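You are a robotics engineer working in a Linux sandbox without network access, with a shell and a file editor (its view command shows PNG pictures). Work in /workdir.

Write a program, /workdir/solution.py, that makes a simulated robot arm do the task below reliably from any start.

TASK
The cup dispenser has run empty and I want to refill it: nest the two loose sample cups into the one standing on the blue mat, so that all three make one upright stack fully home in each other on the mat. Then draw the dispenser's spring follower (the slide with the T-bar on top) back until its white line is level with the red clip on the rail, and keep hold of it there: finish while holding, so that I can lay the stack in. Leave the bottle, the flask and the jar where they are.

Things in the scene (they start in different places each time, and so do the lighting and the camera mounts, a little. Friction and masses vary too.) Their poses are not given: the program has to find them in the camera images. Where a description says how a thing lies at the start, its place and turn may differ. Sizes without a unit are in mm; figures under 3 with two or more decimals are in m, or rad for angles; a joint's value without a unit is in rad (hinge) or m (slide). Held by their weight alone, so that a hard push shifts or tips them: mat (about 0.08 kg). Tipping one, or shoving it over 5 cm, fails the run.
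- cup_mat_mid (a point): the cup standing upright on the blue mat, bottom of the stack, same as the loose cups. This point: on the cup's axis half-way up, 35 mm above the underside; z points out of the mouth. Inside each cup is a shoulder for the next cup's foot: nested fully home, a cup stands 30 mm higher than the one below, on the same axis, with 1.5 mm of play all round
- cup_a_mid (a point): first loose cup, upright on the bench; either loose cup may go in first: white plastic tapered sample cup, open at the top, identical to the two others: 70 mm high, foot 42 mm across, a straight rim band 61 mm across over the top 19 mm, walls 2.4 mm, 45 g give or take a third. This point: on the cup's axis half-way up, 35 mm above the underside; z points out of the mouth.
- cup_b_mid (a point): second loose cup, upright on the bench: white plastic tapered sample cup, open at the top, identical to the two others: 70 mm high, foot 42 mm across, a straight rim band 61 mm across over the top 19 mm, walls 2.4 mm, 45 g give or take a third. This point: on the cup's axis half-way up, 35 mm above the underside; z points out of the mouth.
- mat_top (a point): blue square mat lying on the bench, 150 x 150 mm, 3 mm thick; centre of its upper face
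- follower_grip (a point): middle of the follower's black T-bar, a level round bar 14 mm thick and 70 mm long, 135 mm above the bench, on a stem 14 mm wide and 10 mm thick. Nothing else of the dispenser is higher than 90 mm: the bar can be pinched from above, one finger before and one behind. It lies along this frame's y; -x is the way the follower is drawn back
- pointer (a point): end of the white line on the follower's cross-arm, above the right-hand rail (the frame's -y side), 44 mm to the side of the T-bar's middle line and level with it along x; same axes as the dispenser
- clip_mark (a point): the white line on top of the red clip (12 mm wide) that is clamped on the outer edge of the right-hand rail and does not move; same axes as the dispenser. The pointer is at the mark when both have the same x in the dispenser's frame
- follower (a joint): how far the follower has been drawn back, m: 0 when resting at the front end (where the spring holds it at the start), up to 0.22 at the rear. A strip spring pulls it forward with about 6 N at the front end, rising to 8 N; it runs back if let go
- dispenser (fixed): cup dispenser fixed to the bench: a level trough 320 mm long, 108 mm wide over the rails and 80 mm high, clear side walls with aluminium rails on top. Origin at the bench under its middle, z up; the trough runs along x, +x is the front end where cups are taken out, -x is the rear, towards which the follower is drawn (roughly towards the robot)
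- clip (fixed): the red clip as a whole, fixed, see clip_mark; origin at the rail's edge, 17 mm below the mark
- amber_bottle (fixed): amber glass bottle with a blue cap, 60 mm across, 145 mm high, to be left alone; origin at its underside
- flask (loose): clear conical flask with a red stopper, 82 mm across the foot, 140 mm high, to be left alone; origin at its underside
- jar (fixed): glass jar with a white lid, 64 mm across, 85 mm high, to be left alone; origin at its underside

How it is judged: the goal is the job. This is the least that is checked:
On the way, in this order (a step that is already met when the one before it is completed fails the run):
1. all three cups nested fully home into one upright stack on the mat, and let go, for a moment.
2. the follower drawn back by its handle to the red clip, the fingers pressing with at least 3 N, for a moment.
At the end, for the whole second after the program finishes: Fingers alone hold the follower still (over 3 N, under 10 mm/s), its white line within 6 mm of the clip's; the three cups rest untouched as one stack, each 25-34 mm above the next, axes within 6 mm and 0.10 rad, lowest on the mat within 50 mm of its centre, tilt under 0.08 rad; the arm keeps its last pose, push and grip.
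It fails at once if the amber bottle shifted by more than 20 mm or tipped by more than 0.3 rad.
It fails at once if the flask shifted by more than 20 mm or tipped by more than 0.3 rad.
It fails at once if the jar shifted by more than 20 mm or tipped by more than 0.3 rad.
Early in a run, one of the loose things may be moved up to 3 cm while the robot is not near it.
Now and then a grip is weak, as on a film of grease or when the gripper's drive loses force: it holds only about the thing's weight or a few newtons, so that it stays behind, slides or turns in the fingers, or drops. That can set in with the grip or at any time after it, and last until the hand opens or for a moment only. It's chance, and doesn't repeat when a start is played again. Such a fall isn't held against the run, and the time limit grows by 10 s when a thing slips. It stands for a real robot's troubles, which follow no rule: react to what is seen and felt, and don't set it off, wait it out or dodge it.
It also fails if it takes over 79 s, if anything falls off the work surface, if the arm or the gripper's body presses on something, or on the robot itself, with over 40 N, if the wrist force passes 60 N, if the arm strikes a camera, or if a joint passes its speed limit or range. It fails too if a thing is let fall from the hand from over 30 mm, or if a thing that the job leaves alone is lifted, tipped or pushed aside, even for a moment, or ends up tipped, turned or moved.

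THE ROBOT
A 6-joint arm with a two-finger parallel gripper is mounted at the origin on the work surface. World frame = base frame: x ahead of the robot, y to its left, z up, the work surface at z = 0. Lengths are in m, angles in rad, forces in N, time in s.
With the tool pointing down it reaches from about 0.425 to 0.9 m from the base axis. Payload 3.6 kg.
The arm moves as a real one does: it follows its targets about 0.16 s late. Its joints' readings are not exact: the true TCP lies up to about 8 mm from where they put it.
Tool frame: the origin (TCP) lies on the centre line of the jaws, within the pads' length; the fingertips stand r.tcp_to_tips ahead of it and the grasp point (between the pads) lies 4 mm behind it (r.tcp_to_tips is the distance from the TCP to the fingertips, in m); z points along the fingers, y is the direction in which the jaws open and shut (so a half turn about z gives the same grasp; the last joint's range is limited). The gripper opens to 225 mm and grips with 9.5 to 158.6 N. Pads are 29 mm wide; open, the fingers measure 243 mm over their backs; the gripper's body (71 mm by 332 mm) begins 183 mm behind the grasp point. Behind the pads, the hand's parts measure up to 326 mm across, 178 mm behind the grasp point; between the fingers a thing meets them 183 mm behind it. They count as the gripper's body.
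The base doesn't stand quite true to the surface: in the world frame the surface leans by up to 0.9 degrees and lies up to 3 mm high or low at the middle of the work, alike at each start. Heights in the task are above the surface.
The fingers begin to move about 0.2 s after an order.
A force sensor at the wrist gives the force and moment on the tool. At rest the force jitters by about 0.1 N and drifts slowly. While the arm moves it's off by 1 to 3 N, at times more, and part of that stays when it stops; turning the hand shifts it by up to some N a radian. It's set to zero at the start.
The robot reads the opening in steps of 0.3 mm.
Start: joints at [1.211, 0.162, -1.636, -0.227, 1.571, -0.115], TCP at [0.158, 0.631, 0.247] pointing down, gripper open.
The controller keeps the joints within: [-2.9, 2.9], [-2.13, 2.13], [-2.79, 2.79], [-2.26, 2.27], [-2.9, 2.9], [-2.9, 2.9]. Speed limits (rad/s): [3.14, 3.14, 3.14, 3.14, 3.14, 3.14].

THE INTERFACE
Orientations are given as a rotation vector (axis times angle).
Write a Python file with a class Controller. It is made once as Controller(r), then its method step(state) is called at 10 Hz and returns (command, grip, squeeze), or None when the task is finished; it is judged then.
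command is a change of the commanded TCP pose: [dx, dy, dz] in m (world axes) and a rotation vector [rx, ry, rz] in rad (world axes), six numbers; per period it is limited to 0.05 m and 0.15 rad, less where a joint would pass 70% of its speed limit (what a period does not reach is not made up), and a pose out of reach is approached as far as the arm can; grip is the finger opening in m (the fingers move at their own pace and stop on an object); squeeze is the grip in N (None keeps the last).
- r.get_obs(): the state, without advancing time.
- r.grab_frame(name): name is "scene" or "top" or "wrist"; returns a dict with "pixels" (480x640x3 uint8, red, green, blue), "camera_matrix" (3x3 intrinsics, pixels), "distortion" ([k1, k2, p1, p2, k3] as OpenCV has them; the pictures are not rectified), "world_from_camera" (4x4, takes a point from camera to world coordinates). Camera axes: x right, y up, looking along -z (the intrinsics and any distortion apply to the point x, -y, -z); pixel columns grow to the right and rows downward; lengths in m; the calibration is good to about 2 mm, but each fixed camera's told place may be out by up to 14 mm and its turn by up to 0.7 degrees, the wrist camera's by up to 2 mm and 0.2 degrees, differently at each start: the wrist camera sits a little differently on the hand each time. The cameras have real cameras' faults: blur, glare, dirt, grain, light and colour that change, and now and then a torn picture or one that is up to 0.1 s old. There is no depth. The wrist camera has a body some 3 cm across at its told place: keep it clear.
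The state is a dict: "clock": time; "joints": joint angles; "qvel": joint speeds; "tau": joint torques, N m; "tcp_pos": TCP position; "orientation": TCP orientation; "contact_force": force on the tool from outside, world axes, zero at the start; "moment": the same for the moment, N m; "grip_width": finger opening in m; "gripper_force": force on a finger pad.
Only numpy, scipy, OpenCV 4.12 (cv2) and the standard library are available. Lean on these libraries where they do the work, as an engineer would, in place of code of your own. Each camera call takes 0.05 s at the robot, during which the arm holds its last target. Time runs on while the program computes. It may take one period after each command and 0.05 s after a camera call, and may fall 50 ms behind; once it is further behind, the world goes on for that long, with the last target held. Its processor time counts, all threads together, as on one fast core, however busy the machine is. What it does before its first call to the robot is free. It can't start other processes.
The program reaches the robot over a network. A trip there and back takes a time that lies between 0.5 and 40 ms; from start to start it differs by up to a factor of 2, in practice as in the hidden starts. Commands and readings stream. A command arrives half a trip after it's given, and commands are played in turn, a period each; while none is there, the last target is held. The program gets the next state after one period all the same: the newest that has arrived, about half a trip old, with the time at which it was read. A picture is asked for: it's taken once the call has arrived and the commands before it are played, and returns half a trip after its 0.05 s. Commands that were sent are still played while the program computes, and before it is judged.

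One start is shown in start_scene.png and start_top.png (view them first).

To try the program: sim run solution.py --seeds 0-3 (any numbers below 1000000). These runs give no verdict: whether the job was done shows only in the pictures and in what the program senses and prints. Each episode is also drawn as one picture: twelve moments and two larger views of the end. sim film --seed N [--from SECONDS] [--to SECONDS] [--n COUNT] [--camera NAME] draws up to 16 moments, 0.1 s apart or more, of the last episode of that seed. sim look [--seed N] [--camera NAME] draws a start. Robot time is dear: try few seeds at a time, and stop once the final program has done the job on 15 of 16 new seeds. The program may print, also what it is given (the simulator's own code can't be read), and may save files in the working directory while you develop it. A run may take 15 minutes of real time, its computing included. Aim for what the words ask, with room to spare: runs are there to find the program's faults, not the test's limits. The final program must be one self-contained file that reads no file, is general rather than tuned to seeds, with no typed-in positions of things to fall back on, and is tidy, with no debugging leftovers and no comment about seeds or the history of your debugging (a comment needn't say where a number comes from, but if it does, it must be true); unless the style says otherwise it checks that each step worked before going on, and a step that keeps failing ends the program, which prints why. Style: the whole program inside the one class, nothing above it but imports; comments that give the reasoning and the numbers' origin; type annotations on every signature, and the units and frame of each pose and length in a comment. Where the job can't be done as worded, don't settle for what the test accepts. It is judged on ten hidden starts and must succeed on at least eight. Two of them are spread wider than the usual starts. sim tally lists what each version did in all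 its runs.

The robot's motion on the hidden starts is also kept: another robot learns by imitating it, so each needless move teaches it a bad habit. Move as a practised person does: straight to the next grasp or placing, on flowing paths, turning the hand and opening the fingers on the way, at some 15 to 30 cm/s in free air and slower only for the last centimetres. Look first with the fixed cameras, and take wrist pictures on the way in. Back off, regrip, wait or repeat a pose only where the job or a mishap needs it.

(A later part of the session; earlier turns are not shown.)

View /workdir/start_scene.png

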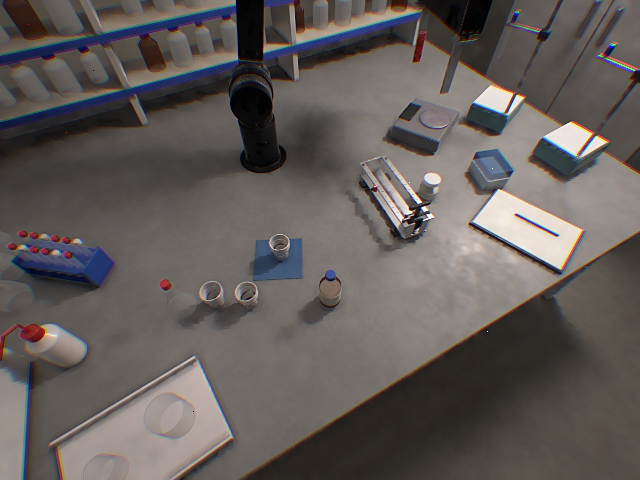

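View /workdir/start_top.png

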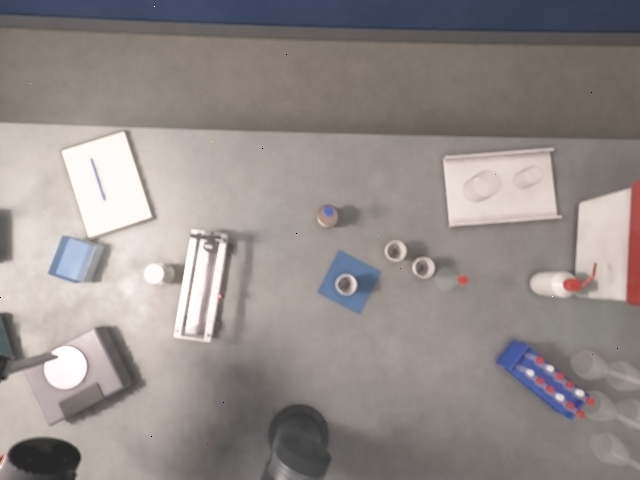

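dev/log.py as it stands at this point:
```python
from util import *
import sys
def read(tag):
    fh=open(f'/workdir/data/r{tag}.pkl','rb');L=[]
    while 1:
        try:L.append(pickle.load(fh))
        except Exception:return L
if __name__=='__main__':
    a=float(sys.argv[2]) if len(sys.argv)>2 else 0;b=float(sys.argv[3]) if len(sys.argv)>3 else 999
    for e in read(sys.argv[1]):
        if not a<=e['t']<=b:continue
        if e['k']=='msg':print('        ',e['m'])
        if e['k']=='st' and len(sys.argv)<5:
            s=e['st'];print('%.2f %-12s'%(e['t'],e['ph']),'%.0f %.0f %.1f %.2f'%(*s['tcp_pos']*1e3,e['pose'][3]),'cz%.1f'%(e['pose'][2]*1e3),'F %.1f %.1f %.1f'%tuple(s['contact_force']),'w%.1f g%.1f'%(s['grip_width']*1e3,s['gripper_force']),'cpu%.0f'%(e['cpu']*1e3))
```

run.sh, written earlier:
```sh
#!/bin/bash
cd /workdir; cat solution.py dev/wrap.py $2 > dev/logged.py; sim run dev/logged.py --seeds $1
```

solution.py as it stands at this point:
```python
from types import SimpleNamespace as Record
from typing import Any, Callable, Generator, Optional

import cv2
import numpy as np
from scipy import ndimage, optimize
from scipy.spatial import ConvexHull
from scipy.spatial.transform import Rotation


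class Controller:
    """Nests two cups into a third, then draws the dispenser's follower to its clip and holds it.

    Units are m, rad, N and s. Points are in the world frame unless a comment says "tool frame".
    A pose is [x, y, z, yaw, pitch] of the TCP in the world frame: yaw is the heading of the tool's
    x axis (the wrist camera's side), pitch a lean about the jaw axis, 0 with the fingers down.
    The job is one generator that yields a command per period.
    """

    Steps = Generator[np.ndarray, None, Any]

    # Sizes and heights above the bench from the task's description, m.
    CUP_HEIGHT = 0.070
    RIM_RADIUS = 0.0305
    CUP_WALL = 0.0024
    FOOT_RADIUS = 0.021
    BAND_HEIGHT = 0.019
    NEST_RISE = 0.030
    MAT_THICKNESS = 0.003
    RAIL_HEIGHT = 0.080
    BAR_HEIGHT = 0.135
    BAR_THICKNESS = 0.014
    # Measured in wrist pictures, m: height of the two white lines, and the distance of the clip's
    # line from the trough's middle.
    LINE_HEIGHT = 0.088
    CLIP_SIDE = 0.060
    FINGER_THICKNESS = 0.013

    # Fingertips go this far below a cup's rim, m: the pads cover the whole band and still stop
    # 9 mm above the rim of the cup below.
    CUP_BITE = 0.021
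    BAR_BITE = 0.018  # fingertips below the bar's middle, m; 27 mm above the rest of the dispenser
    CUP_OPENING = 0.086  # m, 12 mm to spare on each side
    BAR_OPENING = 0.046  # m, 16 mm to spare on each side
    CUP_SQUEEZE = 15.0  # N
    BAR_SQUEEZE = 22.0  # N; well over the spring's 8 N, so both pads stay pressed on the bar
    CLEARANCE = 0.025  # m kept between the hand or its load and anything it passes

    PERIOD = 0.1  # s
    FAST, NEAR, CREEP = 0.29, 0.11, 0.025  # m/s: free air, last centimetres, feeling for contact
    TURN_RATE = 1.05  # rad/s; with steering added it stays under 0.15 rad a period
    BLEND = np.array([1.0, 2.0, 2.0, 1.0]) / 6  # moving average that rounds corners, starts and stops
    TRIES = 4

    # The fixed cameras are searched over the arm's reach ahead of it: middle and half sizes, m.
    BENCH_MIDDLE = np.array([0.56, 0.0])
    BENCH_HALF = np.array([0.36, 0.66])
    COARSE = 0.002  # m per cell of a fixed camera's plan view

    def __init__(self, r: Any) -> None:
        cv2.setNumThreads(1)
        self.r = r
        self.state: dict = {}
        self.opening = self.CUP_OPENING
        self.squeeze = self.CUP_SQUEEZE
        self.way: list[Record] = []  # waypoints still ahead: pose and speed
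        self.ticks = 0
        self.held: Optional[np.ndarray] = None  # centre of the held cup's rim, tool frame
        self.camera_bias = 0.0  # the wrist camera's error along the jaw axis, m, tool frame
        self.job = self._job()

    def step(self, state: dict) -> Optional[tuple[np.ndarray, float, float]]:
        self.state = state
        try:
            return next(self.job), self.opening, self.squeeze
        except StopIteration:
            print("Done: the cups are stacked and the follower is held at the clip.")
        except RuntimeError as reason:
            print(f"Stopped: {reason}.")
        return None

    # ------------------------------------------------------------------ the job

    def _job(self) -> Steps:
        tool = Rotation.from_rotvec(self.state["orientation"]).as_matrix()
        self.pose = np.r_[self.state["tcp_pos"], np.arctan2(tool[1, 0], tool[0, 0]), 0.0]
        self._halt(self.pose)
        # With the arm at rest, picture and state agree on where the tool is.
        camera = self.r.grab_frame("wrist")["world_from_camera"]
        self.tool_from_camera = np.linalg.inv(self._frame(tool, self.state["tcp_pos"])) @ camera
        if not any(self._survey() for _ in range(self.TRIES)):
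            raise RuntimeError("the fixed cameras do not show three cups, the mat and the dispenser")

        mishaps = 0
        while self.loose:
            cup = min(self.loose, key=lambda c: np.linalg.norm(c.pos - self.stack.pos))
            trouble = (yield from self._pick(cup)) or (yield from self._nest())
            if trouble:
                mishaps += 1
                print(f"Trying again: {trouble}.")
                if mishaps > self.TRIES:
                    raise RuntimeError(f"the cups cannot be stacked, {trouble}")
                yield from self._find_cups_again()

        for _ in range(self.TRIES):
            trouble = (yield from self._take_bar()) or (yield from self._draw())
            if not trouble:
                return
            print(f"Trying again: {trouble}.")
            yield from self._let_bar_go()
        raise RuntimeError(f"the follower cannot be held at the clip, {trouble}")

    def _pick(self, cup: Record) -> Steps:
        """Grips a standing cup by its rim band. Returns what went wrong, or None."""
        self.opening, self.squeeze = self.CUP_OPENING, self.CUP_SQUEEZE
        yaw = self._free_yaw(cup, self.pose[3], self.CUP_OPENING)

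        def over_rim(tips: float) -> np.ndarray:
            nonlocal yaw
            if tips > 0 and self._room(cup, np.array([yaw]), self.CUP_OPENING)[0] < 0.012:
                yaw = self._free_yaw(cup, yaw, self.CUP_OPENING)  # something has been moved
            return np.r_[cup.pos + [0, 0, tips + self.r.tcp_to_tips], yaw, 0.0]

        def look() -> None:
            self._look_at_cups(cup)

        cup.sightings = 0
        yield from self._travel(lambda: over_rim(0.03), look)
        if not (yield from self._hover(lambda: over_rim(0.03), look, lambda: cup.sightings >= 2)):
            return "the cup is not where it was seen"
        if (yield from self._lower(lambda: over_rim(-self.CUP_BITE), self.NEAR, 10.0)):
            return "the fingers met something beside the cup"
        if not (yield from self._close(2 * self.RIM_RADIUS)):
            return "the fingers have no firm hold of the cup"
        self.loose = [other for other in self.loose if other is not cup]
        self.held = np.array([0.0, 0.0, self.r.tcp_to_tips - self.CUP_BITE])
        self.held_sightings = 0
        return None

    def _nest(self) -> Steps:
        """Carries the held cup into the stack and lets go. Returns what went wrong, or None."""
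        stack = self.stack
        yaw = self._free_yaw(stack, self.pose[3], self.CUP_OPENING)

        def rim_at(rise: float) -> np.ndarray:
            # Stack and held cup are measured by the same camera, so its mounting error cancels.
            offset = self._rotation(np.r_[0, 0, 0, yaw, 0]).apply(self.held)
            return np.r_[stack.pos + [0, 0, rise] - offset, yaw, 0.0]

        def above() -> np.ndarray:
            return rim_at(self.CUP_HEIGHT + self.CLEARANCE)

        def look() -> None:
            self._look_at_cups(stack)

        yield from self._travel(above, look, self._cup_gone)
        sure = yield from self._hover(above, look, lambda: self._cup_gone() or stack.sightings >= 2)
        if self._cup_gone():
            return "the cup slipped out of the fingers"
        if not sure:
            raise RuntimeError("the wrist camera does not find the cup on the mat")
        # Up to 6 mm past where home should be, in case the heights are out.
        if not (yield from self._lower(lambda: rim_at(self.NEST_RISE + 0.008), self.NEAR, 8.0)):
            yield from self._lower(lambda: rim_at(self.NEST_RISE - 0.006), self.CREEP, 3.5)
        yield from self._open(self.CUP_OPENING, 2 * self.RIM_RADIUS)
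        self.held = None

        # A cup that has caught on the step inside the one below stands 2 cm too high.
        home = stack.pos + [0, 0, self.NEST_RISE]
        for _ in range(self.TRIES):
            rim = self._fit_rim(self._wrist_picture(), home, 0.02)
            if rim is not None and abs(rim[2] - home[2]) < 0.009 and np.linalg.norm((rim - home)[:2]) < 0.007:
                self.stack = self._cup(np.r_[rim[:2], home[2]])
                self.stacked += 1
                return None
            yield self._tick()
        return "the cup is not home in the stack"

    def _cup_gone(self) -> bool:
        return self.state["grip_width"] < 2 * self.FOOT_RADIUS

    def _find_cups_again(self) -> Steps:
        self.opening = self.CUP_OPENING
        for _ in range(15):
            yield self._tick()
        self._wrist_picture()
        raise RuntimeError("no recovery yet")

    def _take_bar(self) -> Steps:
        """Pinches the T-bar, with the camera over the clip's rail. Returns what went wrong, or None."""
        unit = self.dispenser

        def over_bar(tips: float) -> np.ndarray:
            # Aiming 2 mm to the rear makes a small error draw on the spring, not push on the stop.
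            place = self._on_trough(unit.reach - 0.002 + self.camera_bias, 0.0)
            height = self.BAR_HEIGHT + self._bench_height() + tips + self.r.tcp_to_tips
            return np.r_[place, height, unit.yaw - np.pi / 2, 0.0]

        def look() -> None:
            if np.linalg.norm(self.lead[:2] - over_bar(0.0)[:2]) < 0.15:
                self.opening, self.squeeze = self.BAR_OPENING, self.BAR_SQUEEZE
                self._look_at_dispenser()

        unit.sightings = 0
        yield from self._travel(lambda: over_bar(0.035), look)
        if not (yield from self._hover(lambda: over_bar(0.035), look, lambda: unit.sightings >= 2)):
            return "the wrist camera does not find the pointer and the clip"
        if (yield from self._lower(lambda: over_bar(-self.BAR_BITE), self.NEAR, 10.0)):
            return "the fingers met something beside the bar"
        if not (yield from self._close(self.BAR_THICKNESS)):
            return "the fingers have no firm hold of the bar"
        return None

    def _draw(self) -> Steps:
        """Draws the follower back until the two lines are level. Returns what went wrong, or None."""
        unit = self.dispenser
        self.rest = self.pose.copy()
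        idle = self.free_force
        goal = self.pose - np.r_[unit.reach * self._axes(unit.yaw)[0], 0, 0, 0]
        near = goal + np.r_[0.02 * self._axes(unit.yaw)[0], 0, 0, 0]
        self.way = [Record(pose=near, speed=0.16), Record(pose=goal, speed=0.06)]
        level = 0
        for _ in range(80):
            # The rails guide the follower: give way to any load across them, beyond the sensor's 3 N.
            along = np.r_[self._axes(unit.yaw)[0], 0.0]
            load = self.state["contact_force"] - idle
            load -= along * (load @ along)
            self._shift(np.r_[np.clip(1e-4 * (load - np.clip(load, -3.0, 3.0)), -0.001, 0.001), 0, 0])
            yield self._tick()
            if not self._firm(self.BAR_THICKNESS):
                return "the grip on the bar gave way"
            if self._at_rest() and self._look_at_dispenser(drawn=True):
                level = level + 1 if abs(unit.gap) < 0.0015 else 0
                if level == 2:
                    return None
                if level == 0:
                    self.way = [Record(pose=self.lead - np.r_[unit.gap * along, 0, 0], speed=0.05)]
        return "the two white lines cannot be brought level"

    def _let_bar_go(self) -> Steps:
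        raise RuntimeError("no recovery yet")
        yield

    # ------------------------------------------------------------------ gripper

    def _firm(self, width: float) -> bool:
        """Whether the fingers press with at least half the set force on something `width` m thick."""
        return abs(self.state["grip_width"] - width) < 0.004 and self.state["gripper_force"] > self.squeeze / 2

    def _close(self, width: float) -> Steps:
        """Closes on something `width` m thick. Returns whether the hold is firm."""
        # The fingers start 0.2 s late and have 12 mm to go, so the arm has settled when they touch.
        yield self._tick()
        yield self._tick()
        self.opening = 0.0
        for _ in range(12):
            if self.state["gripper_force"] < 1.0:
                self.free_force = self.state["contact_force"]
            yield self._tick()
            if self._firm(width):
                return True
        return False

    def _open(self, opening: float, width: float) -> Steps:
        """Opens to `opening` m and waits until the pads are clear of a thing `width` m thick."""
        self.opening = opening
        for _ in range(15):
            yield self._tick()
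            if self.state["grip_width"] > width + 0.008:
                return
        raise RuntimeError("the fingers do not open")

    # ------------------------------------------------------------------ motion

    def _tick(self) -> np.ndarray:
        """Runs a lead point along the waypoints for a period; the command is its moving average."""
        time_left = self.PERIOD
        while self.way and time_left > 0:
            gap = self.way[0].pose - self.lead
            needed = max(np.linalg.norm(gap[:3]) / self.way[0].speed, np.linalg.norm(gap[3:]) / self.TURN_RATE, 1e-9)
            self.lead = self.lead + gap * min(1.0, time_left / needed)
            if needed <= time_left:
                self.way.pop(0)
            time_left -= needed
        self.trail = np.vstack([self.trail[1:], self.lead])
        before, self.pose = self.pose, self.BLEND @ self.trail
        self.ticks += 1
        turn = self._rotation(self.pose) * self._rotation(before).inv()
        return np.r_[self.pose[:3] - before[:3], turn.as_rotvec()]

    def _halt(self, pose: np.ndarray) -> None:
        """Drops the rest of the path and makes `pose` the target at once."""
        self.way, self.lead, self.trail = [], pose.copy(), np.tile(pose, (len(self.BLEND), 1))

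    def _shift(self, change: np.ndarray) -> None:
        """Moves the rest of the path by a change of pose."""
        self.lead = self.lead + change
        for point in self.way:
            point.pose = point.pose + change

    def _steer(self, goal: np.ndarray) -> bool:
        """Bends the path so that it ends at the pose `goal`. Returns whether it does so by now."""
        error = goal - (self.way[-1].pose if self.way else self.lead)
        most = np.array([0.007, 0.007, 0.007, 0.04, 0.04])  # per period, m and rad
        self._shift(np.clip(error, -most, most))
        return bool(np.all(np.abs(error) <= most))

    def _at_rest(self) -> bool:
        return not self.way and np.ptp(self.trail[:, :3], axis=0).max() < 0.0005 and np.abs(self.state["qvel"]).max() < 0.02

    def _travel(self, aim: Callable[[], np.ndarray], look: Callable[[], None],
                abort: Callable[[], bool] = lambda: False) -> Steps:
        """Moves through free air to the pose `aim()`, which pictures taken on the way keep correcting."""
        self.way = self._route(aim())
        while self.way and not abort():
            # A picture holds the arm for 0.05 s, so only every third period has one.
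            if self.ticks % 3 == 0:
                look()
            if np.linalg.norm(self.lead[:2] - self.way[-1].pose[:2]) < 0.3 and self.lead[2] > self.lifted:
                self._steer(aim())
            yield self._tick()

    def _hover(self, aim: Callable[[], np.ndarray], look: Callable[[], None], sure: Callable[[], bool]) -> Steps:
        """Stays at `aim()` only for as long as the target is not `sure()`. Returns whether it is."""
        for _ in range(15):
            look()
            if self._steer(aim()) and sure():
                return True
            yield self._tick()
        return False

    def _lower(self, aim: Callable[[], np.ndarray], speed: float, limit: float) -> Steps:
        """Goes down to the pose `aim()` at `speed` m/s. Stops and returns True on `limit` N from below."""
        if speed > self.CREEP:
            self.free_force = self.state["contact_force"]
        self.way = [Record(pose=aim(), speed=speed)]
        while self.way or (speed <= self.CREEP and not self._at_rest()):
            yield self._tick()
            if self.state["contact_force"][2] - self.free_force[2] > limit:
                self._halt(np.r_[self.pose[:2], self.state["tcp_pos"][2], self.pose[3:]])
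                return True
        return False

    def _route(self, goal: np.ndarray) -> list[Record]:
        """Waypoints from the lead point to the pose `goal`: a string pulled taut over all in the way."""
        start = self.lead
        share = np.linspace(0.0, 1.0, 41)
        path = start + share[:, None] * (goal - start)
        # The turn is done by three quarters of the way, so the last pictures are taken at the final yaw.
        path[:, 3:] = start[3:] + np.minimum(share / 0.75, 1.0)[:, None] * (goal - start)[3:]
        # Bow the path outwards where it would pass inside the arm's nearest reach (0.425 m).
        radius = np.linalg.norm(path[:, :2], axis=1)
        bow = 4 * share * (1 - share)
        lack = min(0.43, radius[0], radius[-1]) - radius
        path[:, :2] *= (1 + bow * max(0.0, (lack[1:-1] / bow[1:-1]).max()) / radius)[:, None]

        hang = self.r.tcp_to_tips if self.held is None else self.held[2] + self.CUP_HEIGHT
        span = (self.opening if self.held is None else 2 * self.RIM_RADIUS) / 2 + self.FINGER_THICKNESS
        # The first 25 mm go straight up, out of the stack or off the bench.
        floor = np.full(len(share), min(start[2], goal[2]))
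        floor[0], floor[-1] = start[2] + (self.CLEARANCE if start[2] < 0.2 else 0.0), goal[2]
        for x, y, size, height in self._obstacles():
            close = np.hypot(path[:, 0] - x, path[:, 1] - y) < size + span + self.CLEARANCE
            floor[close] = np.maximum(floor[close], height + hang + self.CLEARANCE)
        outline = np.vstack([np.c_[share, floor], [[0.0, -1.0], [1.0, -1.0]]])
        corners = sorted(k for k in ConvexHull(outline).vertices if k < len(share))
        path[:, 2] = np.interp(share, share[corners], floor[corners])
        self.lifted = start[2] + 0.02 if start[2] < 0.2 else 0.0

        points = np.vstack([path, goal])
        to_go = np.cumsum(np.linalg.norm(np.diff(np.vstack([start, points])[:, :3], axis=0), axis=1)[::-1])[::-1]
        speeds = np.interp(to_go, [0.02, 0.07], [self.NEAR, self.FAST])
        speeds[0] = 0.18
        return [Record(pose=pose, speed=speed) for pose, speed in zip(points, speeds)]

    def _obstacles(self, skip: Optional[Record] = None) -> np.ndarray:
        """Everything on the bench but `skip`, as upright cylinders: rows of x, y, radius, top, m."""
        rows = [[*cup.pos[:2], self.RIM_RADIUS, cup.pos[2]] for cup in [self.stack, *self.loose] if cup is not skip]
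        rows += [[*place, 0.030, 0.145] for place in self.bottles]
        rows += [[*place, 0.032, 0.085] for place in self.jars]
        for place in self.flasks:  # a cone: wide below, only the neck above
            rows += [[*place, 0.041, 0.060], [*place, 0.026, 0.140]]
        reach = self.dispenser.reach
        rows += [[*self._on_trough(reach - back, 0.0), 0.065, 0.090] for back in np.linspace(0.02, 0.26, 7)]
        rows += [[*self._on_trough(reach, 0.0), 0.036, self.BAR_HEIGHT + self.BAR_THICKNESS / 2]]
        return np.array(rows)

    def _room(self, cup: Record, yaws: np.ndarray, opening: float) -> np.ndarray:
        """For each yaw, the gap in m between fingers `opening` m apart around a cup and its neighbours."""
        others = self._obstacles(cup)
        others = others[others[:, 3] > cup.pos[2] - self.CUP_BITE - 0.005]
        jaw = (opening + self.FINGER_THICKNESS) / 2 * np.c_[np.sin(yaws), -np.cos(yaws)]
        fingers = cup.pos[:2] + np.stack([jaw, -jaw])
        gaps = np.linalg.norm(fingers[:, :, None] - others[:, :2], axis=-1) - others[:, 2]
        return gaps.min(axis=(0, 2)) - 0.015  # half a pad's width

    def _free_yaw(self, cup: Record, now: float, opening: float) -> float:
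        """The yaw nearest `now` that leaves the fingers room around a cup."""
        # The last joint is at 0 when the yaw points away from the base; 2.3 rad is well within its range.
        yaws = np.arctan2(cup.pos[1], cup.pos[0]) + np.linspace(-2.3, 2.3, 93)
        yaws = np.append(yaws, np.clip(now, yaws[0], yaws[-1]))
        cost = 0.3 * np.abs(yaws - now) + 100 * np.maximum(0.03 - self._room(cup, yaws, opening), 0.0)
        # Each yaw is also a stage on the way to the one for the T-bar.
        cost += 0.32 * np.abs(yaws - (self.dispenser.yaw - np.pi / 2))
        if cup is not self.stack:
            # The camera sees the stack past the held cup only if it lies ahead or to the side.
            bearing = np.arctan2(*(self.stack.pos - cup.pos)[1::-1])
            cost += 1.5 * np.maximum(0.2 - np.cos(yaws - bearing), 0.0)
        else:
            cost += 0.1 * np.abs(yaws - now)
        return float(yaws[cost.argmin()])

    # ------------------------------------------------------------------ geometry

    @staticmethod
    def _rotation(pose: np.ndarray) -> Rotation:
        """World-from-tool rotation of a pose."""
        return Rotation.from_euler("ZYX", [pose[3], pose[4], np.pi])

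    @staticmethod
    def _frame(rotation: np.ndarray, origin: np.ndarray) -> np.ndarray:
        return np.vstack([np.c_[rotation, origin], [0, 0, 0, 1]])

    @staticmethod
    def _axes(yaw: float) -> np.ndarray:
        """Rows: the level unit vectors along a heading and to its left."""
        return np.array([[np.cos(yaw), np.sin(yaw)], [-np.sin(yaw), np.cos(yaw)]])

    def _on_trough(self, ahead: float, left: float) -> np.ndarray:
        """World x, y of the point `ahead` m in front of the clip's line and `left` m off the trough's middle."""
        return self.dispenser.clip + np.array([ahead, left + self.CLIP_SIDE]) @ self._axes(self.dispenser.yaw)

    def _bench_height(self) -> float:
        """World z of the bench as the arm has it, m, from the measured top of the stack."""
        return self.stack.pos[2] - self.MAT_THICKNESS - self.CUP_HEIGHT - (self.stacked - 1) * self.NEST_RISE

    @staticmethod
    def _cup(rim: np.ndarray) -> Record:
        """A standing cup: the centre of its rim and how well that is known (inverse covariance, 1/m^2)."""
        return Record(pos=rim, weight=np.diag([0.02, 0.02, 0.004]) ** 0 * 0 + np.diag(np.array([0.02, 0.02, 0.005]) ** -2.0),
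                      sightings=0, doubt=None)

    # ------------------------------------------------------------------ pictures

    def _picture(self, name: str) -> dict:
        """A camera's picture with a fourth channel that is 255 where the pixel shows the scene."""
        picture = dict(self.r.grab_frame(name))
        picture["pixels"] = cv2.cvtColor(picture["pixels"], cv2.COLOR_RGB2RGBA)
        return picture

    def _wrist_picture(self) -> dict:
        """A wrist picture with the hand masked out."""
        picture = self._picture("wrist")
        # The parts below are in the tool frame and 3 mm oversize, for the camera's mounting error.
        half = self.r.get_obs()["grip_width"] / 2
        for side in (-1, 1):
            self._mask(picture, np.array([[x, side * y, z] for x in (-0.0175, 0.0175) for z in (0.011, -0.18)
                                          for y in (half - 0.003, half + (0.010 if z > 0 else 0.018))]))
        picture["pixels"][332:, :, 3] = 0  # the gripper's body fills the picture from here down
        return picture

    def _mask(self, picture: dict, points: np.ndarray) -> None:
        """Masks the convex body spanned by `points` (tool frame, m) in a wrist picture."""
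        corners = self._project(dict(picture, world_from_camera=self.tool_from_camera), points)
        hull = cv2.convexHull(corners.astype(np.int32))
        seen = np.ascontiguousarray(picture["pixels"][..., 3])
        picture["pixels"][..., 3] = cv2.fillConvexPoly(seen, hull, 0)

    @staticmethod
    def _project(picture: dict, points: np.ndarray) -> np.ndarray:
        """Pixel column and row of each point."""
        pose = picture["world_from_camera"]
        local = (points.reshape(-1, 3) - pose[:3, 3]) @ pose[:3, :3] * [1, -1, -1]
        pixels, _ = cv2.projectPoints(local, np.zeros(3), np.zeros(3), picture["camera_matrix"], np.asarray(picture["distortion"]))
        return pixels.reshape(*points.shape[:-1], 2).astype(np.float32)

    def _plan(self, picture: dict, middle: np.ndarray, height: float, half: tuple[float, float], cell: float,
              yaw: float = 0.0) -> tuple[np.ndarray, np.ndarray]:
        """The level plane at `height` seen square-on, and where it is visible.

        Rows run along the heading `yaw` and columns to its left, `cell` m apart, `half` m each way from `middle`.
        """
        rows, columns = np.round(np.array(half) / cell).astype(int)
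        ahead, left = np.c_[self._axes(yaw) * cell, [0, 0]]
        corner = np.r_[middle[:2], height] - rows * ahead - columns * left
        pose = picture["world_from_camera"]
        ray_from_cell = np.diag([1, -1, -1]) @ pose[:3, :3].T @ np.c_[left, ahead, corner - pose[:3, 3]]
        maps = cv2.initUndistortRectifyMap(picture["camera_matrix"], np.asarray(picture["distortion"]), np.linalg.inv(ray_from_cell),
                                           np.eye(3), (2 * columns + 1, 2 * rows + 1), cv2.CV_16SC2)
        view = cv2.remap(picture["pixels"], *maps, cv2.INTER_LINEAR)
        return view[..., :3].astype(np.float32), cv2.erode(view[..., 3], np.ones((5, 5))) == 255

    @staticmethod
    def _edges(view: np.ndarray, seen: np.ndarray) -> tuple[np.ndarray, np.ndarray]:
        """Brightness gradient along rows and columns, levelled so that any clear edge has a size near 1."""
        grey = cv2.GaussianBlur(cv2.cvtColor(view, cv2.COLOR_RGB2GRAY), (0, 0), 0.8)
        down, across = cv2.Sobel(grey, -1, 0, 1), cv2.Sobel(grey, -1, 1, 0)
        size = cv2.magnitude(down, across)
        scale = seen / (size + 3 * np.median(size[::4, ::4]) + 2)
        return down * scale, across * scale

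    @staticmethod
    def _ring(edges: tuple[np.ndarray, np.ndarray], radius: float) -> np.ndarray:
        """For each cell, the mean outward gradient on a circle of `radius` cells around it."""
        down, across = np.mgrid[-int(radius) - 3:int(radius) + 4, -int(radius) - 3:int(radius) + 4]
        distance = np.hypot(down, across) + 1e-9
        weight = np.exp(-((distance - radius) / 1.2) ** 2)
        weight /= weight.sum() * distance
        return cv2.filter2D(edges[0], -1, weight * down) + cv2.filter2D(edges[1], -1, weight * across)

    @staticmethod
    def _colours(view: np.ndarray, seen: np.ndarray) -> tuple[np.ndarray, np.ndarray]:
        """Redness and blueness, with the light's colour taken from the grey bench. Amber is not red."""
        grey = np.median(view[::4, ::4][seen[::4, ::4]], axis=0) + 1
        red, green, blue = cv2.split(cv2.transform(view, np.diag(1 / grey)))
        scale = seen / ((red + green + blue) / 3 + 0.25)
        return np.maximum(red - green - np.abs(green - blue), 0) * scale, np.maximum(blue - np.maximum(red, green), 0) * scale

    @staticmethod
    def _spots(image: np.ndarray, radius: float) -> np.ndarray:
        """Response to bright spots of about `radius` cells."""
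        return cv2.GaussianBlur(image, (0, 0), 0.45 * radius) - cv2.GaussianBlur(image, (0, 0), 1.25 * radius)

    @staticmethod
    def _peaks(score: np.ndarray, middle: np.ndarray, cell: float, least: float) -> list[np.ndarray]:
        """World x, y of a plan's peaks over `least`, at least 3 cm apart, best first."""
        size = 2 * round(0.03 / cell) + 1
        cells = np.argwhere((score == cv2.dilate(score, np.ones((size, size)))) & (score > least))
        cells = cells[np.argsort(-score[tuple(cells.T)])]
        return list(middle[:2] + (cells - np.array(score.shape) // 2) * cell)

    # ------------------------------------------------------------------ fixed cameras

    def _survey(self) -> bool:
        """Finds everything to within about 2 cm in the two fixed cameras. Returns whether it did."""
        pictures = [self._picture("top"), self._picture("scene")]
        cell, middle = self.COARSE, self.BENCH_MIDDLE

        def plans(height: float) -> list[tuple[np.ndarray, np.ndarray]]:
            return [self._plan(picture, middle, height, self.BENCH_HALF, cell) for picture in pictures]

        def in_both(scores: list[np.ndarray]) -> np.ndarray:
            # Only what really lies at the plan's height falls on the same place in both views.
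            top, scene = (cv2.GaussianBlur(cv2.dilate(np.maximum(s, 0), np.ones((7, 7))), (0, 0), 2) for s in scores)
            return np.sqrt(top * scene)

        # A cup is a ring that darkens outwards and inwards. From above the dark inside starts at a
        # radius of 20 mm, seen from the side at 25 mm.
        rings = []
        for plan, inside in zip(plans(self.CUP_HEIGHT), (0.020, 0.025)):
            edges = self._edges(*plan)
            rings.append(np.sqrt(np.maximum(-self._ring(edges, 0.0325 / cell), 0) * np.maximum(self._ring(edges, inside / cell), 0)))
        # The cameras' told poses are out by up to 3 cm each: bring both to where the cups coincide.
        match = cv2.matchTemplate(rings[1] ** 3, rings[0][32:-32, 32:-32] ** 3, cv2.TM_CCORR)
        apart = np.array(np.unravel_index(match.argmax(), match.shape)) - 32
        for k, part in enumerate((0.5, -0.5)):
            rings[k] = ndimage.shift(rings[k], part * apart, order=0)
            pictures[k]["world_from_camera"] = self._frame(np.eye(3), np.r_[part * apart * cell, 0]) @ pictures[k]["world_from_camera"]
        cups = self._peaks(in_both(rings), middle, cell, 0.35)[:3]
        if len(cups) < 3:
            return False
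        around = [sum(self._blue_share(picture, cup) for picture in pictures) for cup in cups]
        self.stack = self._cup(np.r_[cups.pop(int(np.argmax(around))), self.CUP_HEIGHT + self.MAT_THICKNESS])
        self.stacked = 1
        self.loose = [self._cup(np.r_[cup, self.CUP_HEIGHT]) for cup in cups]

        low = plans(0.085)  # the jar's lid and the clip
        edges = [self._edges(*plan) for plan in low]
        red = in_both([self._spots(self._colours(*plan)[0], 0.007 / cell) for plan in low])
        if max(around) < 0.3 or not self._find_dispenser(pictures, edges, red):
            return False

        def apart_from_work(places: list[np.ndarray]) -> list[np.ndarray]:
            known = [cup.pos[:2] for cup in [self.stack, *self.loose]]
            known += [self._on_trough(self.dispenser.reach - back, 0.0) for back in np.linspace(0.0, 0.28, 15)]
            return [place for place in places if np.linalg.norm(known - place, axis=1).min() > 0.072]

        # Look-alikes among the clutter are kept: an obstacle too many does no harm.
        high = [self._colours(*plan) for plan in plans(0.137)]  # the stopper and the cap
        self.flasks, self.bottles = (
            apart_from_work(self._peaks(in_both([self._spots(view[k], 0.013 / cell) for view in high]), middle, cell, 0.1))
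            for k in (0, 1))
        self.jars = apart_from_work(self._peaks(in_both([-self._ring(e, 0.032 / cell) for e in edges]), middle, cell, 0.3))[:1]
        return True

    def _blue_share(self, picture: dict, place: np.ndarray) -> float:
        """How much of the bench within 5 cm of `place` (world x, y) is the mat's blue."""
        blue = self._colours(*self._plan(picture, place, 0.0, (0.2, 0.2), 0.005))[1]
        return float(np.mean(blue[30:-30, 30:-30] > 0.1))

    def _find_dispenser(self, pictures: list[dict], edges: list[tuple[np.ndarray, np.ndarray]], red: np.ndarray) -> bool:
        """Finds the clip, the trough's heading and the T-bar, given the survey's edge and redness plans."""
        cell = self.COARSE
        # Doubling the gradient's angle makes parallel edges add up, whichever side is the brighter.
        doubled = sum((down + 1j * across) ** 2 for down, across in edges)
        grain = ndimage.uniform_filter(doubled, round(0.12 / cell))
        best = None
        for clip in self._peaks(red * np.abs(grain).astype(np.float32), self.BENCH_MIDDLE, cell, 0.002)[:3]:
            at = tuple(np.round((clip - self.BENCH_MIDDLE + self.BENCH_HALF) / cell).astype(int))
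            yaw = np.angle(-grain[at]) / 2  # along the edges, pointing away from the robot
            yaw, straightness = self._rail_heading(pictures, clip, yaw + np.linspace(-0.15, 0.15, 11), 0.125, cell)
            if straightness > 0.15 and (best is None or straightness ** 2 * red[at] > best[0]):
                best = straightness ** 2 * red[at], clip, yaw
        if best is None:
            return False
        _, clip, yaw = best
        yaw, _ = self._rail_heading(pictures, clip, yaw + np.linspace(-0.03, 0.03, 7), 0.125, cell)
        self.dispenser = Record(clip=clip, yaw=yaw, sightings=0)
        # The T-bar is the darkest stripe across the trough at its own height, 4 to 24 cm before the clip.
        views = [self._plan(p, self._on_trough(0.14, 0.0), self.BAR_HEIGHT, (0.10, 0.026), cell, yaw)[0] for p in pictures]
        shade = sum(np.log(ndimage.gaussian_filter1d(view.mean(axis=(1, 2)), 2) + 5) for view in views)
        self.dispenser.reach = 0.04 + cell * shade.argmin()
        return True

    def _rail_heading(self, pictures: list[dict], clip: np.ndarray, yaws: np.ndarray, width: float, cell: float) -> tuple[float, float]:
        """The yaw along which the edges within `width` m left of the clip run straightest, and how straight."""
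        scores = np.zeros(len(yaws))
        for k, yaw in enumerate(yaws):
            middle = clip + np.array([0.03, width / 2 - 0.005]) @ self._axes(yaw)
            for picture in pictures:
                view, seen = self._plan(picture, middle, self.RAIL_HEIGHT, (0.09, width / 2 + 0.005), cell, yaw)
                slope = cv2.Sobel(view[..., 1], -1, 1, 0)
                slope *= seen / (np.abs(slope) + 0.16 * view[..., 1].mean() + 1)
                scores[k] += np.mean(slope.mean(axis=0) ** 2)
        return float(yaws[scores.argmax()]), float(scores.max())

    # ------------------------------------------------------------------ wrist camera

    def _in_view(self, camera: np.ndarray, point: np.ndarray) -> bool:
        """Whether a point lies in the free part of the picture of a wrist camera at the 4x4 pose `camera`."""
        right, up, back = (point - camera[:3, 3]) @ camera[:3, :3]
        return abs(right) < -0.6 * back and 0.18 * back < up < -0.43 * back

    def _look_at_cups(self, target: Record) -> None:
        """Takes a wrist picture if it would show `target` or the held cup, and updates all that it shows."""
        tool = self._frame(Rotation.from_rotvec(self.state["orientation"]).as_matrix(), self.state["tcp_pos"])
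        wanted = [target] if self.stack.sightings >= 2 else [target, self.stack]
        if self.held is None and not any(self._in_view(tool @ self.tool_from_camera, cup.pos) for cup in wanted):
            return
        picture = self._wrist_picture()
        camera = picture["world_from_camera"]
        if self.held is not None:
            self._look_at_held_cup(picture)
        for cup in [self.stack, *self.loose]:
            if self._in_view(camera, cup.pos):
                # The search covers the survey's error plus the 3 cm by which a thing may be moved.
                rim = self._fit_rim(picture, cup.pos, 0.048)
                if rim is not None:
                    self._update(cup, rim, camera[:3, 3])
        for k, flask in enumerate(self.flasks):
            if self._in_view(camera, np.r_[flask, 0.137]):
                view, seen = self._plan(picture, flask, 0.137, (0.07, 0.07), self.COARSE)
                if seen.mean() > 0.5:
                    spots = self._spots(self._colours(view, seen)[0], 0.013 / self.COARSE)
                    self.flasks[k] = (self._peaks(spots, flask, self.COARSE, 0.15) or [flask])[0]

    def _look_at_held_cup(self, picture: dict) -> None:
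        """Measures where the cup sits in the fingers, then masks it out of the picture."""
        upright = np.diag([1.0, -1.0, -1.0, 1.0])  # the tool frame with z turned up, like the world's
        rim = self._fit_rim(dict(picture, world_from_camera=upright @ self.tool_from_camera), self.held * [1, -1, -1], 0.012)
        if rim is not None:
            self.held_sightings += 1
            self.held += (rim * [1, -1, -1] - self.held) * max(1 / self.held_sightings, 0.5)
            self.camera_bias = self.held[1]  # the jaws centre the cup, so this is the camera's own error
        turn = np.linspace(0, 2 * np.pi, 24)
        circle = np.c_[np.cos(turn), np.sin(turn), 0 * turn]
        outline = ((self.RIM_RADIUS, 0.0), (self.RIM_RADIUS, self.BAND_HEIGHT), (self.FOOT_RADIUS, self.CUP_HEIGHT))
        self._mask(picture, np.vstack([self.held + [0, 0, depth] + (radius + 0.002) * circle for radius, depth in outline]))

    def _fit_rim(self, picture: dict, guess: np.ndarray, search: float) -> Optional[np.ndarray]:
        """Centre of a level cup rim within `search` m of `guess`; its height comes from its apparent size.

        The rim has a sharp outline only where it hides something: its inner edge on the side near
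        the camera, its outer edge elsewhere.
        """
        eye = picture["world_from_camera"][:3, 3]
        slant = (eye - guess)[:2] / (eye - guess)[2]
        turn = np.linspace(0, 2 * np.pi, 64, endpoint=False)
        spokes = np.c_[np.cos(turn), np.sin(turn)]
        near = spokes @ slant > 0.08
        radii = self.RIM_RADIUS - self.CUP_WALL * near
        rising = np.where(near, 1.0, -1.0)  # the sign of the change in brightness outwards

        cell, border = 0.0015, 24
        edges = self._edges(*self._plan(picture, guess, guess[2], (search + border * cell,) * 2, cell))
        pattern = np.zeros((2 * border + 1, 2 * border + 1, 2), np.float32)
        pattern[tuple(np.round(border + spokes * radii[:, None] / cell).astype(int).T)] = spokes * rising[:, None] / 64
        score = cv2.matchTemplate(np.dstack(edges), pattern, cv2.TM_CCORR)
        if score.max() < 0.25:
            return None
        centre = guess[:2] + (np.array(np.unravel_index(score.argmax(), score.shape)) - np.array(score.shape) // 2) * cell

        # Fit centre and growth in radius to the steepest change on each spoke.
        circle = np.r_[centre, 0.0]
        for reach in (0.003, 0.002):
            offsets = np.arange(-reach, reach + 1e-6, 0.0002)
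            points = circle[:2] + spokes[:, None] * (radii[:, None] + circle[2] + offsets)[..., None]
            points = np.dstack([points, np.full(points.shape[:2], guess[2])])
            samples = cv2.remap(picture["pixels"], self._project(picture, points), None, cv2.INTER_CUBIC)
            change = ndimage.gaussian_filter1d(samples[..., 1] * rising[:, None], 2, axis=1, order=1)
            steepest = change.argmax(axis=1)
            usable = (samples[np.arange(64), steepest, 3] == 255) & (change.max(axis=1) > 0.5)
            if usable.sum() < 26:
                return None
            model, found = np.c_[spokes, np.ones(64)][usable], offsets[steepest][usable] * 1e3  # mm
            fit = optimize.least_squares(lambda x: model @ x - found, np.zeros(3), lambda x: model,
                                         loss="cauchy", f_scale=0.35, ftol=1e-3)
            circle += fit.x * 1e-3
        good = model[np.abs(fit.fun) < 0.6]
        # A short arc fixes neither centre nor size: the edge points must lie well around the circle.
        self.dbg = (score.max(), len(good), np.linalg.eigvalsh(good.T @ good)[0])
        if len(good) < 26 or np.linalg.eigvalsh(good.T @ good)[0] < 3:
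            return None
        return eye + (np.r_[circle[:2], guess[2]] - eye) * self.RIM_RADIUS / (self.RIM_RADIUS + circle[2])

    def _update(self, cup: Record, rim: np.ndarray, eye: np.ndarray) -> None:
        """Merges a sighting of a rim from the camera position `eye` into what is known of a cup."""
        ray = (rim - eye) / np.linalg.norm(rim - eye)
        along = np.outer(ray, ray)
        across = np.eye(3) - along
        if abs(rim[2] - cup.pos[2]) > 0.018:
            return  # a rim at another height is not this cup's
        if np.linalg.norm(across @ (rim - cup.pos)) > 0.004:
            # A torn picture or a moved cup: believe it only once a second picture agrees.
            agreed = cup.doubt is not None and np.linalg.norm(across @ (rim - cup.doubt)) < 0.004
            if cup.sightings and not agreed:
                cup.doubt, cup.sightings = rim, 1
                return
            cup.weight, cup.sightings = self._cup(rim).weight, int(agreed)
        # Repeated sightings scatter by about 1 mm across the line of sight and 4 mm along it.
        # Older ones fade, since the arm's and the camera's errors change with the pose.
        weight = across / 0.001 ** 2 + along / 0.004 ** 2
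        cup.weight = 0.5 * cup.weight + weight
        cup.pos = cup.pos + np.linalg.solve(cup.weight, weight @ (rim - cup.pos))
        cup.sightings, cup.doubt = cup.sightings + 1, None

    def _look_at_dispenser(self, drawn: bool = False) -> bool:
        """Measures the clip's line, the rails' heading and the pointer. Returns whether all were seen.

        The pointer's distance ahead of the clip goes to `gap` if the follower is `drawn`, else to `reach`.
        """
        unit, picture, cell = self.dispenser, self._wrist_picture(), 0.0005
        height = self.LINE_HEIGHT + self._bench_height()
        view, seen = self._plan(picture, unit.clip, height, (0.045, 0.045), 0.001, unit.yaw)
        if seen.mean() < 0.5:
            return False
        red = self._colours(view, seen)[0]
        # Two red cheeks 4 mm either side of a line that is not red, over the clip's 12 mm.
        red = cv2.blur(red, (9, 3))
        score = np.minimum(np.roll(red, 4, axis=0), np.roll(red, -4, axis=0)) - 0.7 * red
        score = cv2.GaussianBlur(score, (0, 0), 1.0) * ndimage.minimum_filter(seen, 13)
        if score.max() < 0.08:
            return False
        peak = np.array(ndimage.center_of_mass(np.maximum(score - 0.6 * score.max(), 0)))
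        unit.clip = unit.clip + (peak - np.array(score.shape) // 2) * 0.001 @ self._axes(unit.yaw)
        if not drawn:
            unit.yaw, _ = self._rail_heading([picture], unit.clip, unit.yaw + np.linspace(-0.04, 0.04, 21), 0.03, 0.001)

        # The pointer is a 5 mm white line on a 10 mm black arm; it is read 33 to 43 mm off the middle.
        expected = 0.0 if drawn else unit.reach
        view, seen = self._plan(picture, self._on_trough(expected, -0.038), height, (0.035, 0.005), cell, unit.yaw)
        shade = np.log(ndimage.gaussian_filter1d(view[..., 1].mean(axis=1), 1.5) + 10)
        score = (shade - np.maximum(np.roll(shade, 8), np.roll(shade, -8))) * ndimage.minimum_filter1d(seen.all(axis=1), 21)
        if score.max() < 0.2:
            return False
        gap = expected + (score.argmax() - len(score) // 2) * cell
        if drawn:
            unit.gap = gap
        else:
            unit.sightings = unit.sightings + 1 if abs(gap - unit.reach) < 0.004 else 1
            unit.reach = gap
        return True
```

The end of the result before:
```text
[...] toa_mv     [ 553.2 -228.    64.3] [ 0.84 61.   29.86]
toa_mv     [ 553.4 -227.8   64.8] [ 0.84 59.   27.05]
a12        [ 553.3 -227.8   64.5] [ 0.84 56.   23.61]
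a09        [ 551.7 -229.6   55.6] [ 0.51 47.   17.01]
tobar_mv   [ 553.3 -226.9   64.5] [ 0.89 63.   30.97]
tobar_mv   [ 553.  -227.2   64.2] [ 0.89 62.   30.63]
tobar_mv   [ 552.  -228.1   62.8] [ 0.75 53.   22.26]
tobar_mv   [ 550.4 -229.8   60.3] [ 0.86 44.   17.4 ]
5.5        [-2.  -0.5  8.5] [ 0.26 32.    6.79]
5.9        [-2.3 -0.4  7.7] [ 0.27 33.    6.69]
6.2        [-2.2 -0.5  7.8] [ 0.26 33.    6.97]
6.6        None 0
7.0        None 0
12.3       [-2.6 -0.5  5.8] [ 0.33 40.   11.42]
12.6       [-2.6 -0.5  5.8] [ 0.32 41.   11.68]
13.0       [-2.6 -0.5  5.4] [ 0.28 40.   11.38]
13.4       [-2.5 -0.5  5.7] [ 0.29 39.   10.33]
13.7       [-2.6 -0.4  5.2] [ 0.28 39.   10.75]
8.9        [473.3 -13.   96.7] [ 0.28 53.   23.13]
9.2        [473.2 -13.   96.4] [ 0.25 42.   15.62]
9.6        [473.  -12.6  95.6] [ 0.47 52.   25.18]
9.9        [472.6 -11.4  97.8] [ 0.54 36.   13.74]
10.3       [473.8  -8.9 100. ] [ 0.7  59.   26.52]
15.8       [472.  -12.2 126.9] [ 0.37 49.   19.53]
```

```bash
cd /workdir; python3 - <<'E'
s=open('solution.py').read()
def rep(a,b,n=1):
    global s
    assert s.count(a)>=1,a
    s=s.replace(a,b)
def block(a,b,new):
    global s
    i=s.index(a);j=s.index(b,i);s=s[:i]+new+s[j:]
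rep("        self.dbg = (score.max(), len(good), np.linalg.eigvalsh(good.T @ good)[0])\n","")
rep("if score.max() < 0.25:","if score.max() < 0.18:")
rep("* self.RIM_RADIUS / (self.RIM_RADIUS + circle[2])","* self.RIM_SEEN / (self.RIM_RADIUS + circle[2])")
rep("    FINGER_THICKNESS = 0.013\n","    FINGER_THICKNESS = 0.013\n    RIM_SEEN = 0.0301  # a faceted rim's fitted radius, m, in wrist pictures from a known distance\n")
rep("BAR_SQUEEZE = 22.0","BAR_SQUEEZE = 17.0")
rep("TURN_RATE = 1.05","TURN_RATE = 1.25")
rep("0.007, 0.04, 0.04]","0.007, 0.02, 0.02]")
rep("share / 0.75","share / 0.85");rep("by three quarters of the way","before the end of the way")
block("    @staticmethod\n    def _cup(","    # ------------------------------------------------------------------ pictures",'''    @staticmethod
    def _cup(rim: np.ndarray, height_error: float = 0.005) -> Record:
        """A standing cup with its rim's centre at `rim`, the height known to `height_error` m."""
        return Record(pos=rim, height=rim[2], height_error=height_error, sightings=0, doubt=None,
                      weight=np.zeros((3, 3)), moment=np.zeros(3))

''')
block("    def _update","    def _look_at_dispenser",'''    def _update(self, cup: Record, rim: np.ndarray, eye: np.ndarray) -> None:
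        """Merges a sighting of a rim from the camera position `eye` into what is known of a cup."""
        if abs(rim[2] - cup.pos[2]) > 0.018:
            return  # a rim at another height is not this cup's
        ray = (rim - eye) / np.linalg.norm(rim - eye)
        along = np.outer(ray, ray)
        across = np.eye(3) - along
        # Older sightings fade, since the arm's and the camera's errors change with the pose.
        memory = 0.5
        if np.linalg.norm(across @ (rim - cup.pos)) > 0.005:
            # A torn picture or a moved cup: believe it only once a second picture agrees.
            agreed = cup.doubt is not None and np.linalg.norm(across @ (rim - cup.doubt)) < 0.005
            if cup.sightings and not agreed:
                cup.doubt, cup.sightings = rim, 1
                return
            memory, cup.sightings = 0.0, int(agreed)
        # Repeated sightings scatter by about 1 mm across the line of sight and 4 mm along it.
        weight = across / 0.001 ** 2 + along / 0.004 ** 2
        cup.weight, cup.moment = memory * cup.weight + weight, memory * cup.moment + weight @ rim
        known = np.array([0.0, 0.0, cup.height_error ** -2])
        cup.pos = np.linalg.solve(cup.weight + np.diag(known), cup.moment + known * cup.height)
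        cup.sightings, cup.doubt = cup.sightings + 1, None

''')
block("        rim = self._fit_rim(dict(picture, world","        turn = np.linspace(0, 2 * np.pi, 24)",'''        rim = self._fit_rim(dict(picture, world_from_camera=upright @ self.tool_from_camera), self.held * [1, -1, -1], 0.009)
        if rim is not None:
            # Between the pads a cup can only slide down, so follow the line of sight to its known x.
            eye = self.tool_from_camera[:3, 3]
            ray = rim * [1, -1, -1] - eye
            _, y, z = eye + ray * (self.held[0] - eye[0]) / ray[0]
            self.jaw_middles.append(y)
            self.held[1] = self._camera_bias()
            if z > self.held[2] + 0.007:
                self.held[2] = z
''')
rep("        self.camera_bias = 0.0  # the wrist camera's error along the jaw axis, m, tool frame\n","        self.jaw_middles = [0.0]  # tool y, m, at which the wrist camera saw cups that the jaws had centred\n")
rep("+ self.camera_bias,","+ self._camera_bias(),")
rep("    def _bench_height",'''    def _camera_bias(self) -> float:
        """The wrist camera's error along the jaw axis (tool y), m."""
        return float(np.median(self.jaw_middles))

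    def _bench_height''')
rep("""        self.held = np.array([0.0, 0.0, self.r.tcp_to_tips - self.CUP_BITE])
        self.held_sightings = 0
""","""        self.held = self._rotation(self.pose).inv().apply(cup.pos - self.state["tcp_pos"])
        self.held[1] = self._camera_bias()
""")
block("        # Up to 6 mm past","    def _cup_gone",'''        # The creep covers 8 mm either side of where home should be, in case the heights are out.
        felt = ((yield from self._lower(lambda: rim_at(self.NEST_RISE + 0.008), self.NEAR, 8.0))
                or (yield from self._lower(lambda: rim_at(self.NEST_RISE - 0.008), self.CREEP, 3.5)))
        home = stack.pos + [0, 0, self.NEST_RISE]
        reached = self.state["tcp_pos"][2] - self.held[2]
        seated = felt and abs(reached - home[2]) < 0.007 and self._firm(2 * self.RIM_RADIUS)
        if seated:
            home[2] = reached
        yield from self._open(self.CUP_OPENING, 2 * self.RIM_RADIUS)
        self.held = None

        # A cup that has caught on the step inside the one below stands 2 cm too high.
        self.way = [Record(pose=self.lead + [0, 0, self.CLEARANCE, 0, 0], speed=self.NEAR)]
        for _ in range(8):
            rim = self._fit_rim(self._wrist_picture(), home, 0.012)
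            if seated if rim is None else abs(rim[2] - home[2]) < 0.01 and np.linalg.norm((rim - home)[:2]) < 0.007:
                self.stack = self._cup(home, 0.001 if seated else 0.004)
                self.stacked += 1
                return None
            yield self._tick()
        return "the cup is not home in the stack"

''')
block("        idle = self.free_force","    def _let_bar_go",'''        idle = self.free_force
        along = np.r_[self._axes(unit.yaw)[0], 0.0]
        # A gentle start and end: the joints stick for a moment when they set off, and the bar cannot give.
        self.way = [Record(pose=self.lead - np.r_[drawn * along, 0, 0], speed=speed)
                    for drawn, speed in ((0.012, 0.05), (unit.reach - 0.015, 0.16), (unit.reach, 0.06))]
        level = regrips = 0
        for _ in range(80):
            if self.way:
                # The rails guide the follower: give way slowly to a load across them, beyond the sensor's 3 N.
                load = self.state["contact_force"] - idle
                load -= along * (load @ along)
                self._shift(np.r_[2e-5 * (load - np.clip(load, -3.0, 3.0)), 0, 0])
            yield self._tick()
            if not self._firm(self.BAR_THICKNESS):
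                # The front finger still hooks the bar, so the grip can be renewed on the spot.
                print("The grip on the bar weakened: gripping again.")
                way, self.way, level, regrips = self.way, [], 0, regrips + 1
                yield from self._open(self.BAR_THICKNESS + 0.012, self.BAR_THICKNESS)
                if regrips > self.TRIES or not (yield from self._close(self.BAR_THICKNESS)):
                    return "the bar slipped out of the fingers"
                self.way = way
            elif self._at_rest() and self._look_at_dispenser(drawn=True):
                level = level + 1 if abs(unit.gap) < 0.002 else 0
                if level == 2:
                    return None
                if level == 0:
                    self.way = [Record(pose=self.lead - np.r_[unit.gap * along, 0, 0], speed=0.05)]
        return "the two white lines cannot be brought level"

''')
rep("        self.rest = self.pose.copy()\n","")
block("        self.opening = 0.0\n","    def _open",'''        for _ in range(self.TRIES):
            self.opening, stalled = 0.0, 0
            for _ in range(25):
                if self.state["gripper_force"] == 0.0:
                    self.free_force = self.state["contact_force"]
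                yield self._tick()
                if self._firm(width):
                    return True
                stalled += self.state["grip_width"] < width + 0.004
                if stalled == 3:
                    break
            if abs(self.state["grip_width"] - width) > 0.004:
                break
            print("The grip is weak: gripping again.")
            yield from self._open(width + 0.014, width)
        return False

''')
rep("        self.way = self._route(aim())\n","        self.way = self._route(aim())\n")
open('solution.py','w').write(s)
E
cat > dev/brief.py <<'E'
from log import *
for tag in sys.argv[1:]:
    L=read(tag);print('==',tag);ph=None;last=None
    S=[e for e in L if e['k']=='st']
    import itertools
    for ph,g in itertools.groupby(S,lambda e:e['ph']):
        g=list(g);F=np.array([e['st']['contact_force'] for e in g]);s=g[-1]['st']
        print('%5.1f %-22s n%-3d'%(g[0]['t'],ph,len(g)),'end %.0f %.0f %.1f y%.2f'%(*s['tcp_pos']*1e3,g[-1]['pose'][3]),'zmax %.0f'%max(e['st']['tcp_pos'][2]*1e3 for e in g),'Fmax %.0f'%np.linalg.norm(F,axis=1).max(),'w%.1f g%.1f-%.1f'%(s['grip_width']*1e3,min(e['st']['gripper_force'] for e in g),s['gripper_force']))
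    print([e['m'] for e in L if e['k']=='msg'][-1])
E
dev/run.sh 1-4
```

```text
seed 1: ran (23.48 s, 0.1 s of it while the program computed)
  peaks (forces smoothed over 0.04 s; joint_speed as a share of its limit): {'wrist_N': 27.67, 'joint_speed': 0.58}
  printed:
    tag 45556
    Done: the cups are stacked and the follower is held at the clip.
seed 2: ran (24.23 s, 0.09 s of it while the program computed)
  peaks (forces smoothed over 0.04 s; joint_speed as a share of its limit): {'wrist_N': 31.69, 'joint_speed': 0.51}
  printed:
    tag 47383
    Done: the cups are stacked and the follower is held at the clip.
seed 3: ran (24.58 s, 0.17 s of it while the program computed)
  peaks (forces smoothed over 0.04 s; joint_speed as a share of its limit): {'wrist_N': 28.45, 'joint_speed': 0.55}
  printed:
    tag 48593
    Done: the cups are stacked and the follower is held at the clip.
seed 4: ran (23.07 s, 0.07 s of it while the program computed)
  peaks (forces smoothed over 0.04 s; joint_speed as a share of its limit): {'wrist_N': 29.76, 'joint_speed': 0.52}
  printed:
    tag 45826
    Done: the cups are stacked and the follower is held at the clip.
seed 1 drawn, picture: /workdir/pics/film_20_1.png
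seed 2 drawn, picture: /workdir/pics/film_20_2.png
seed 3 drawn, picture: /workdir/pics/film_20_3.png
seed 4 drawn, picture: /workdir/pics/film_20_4.png
4 run
```

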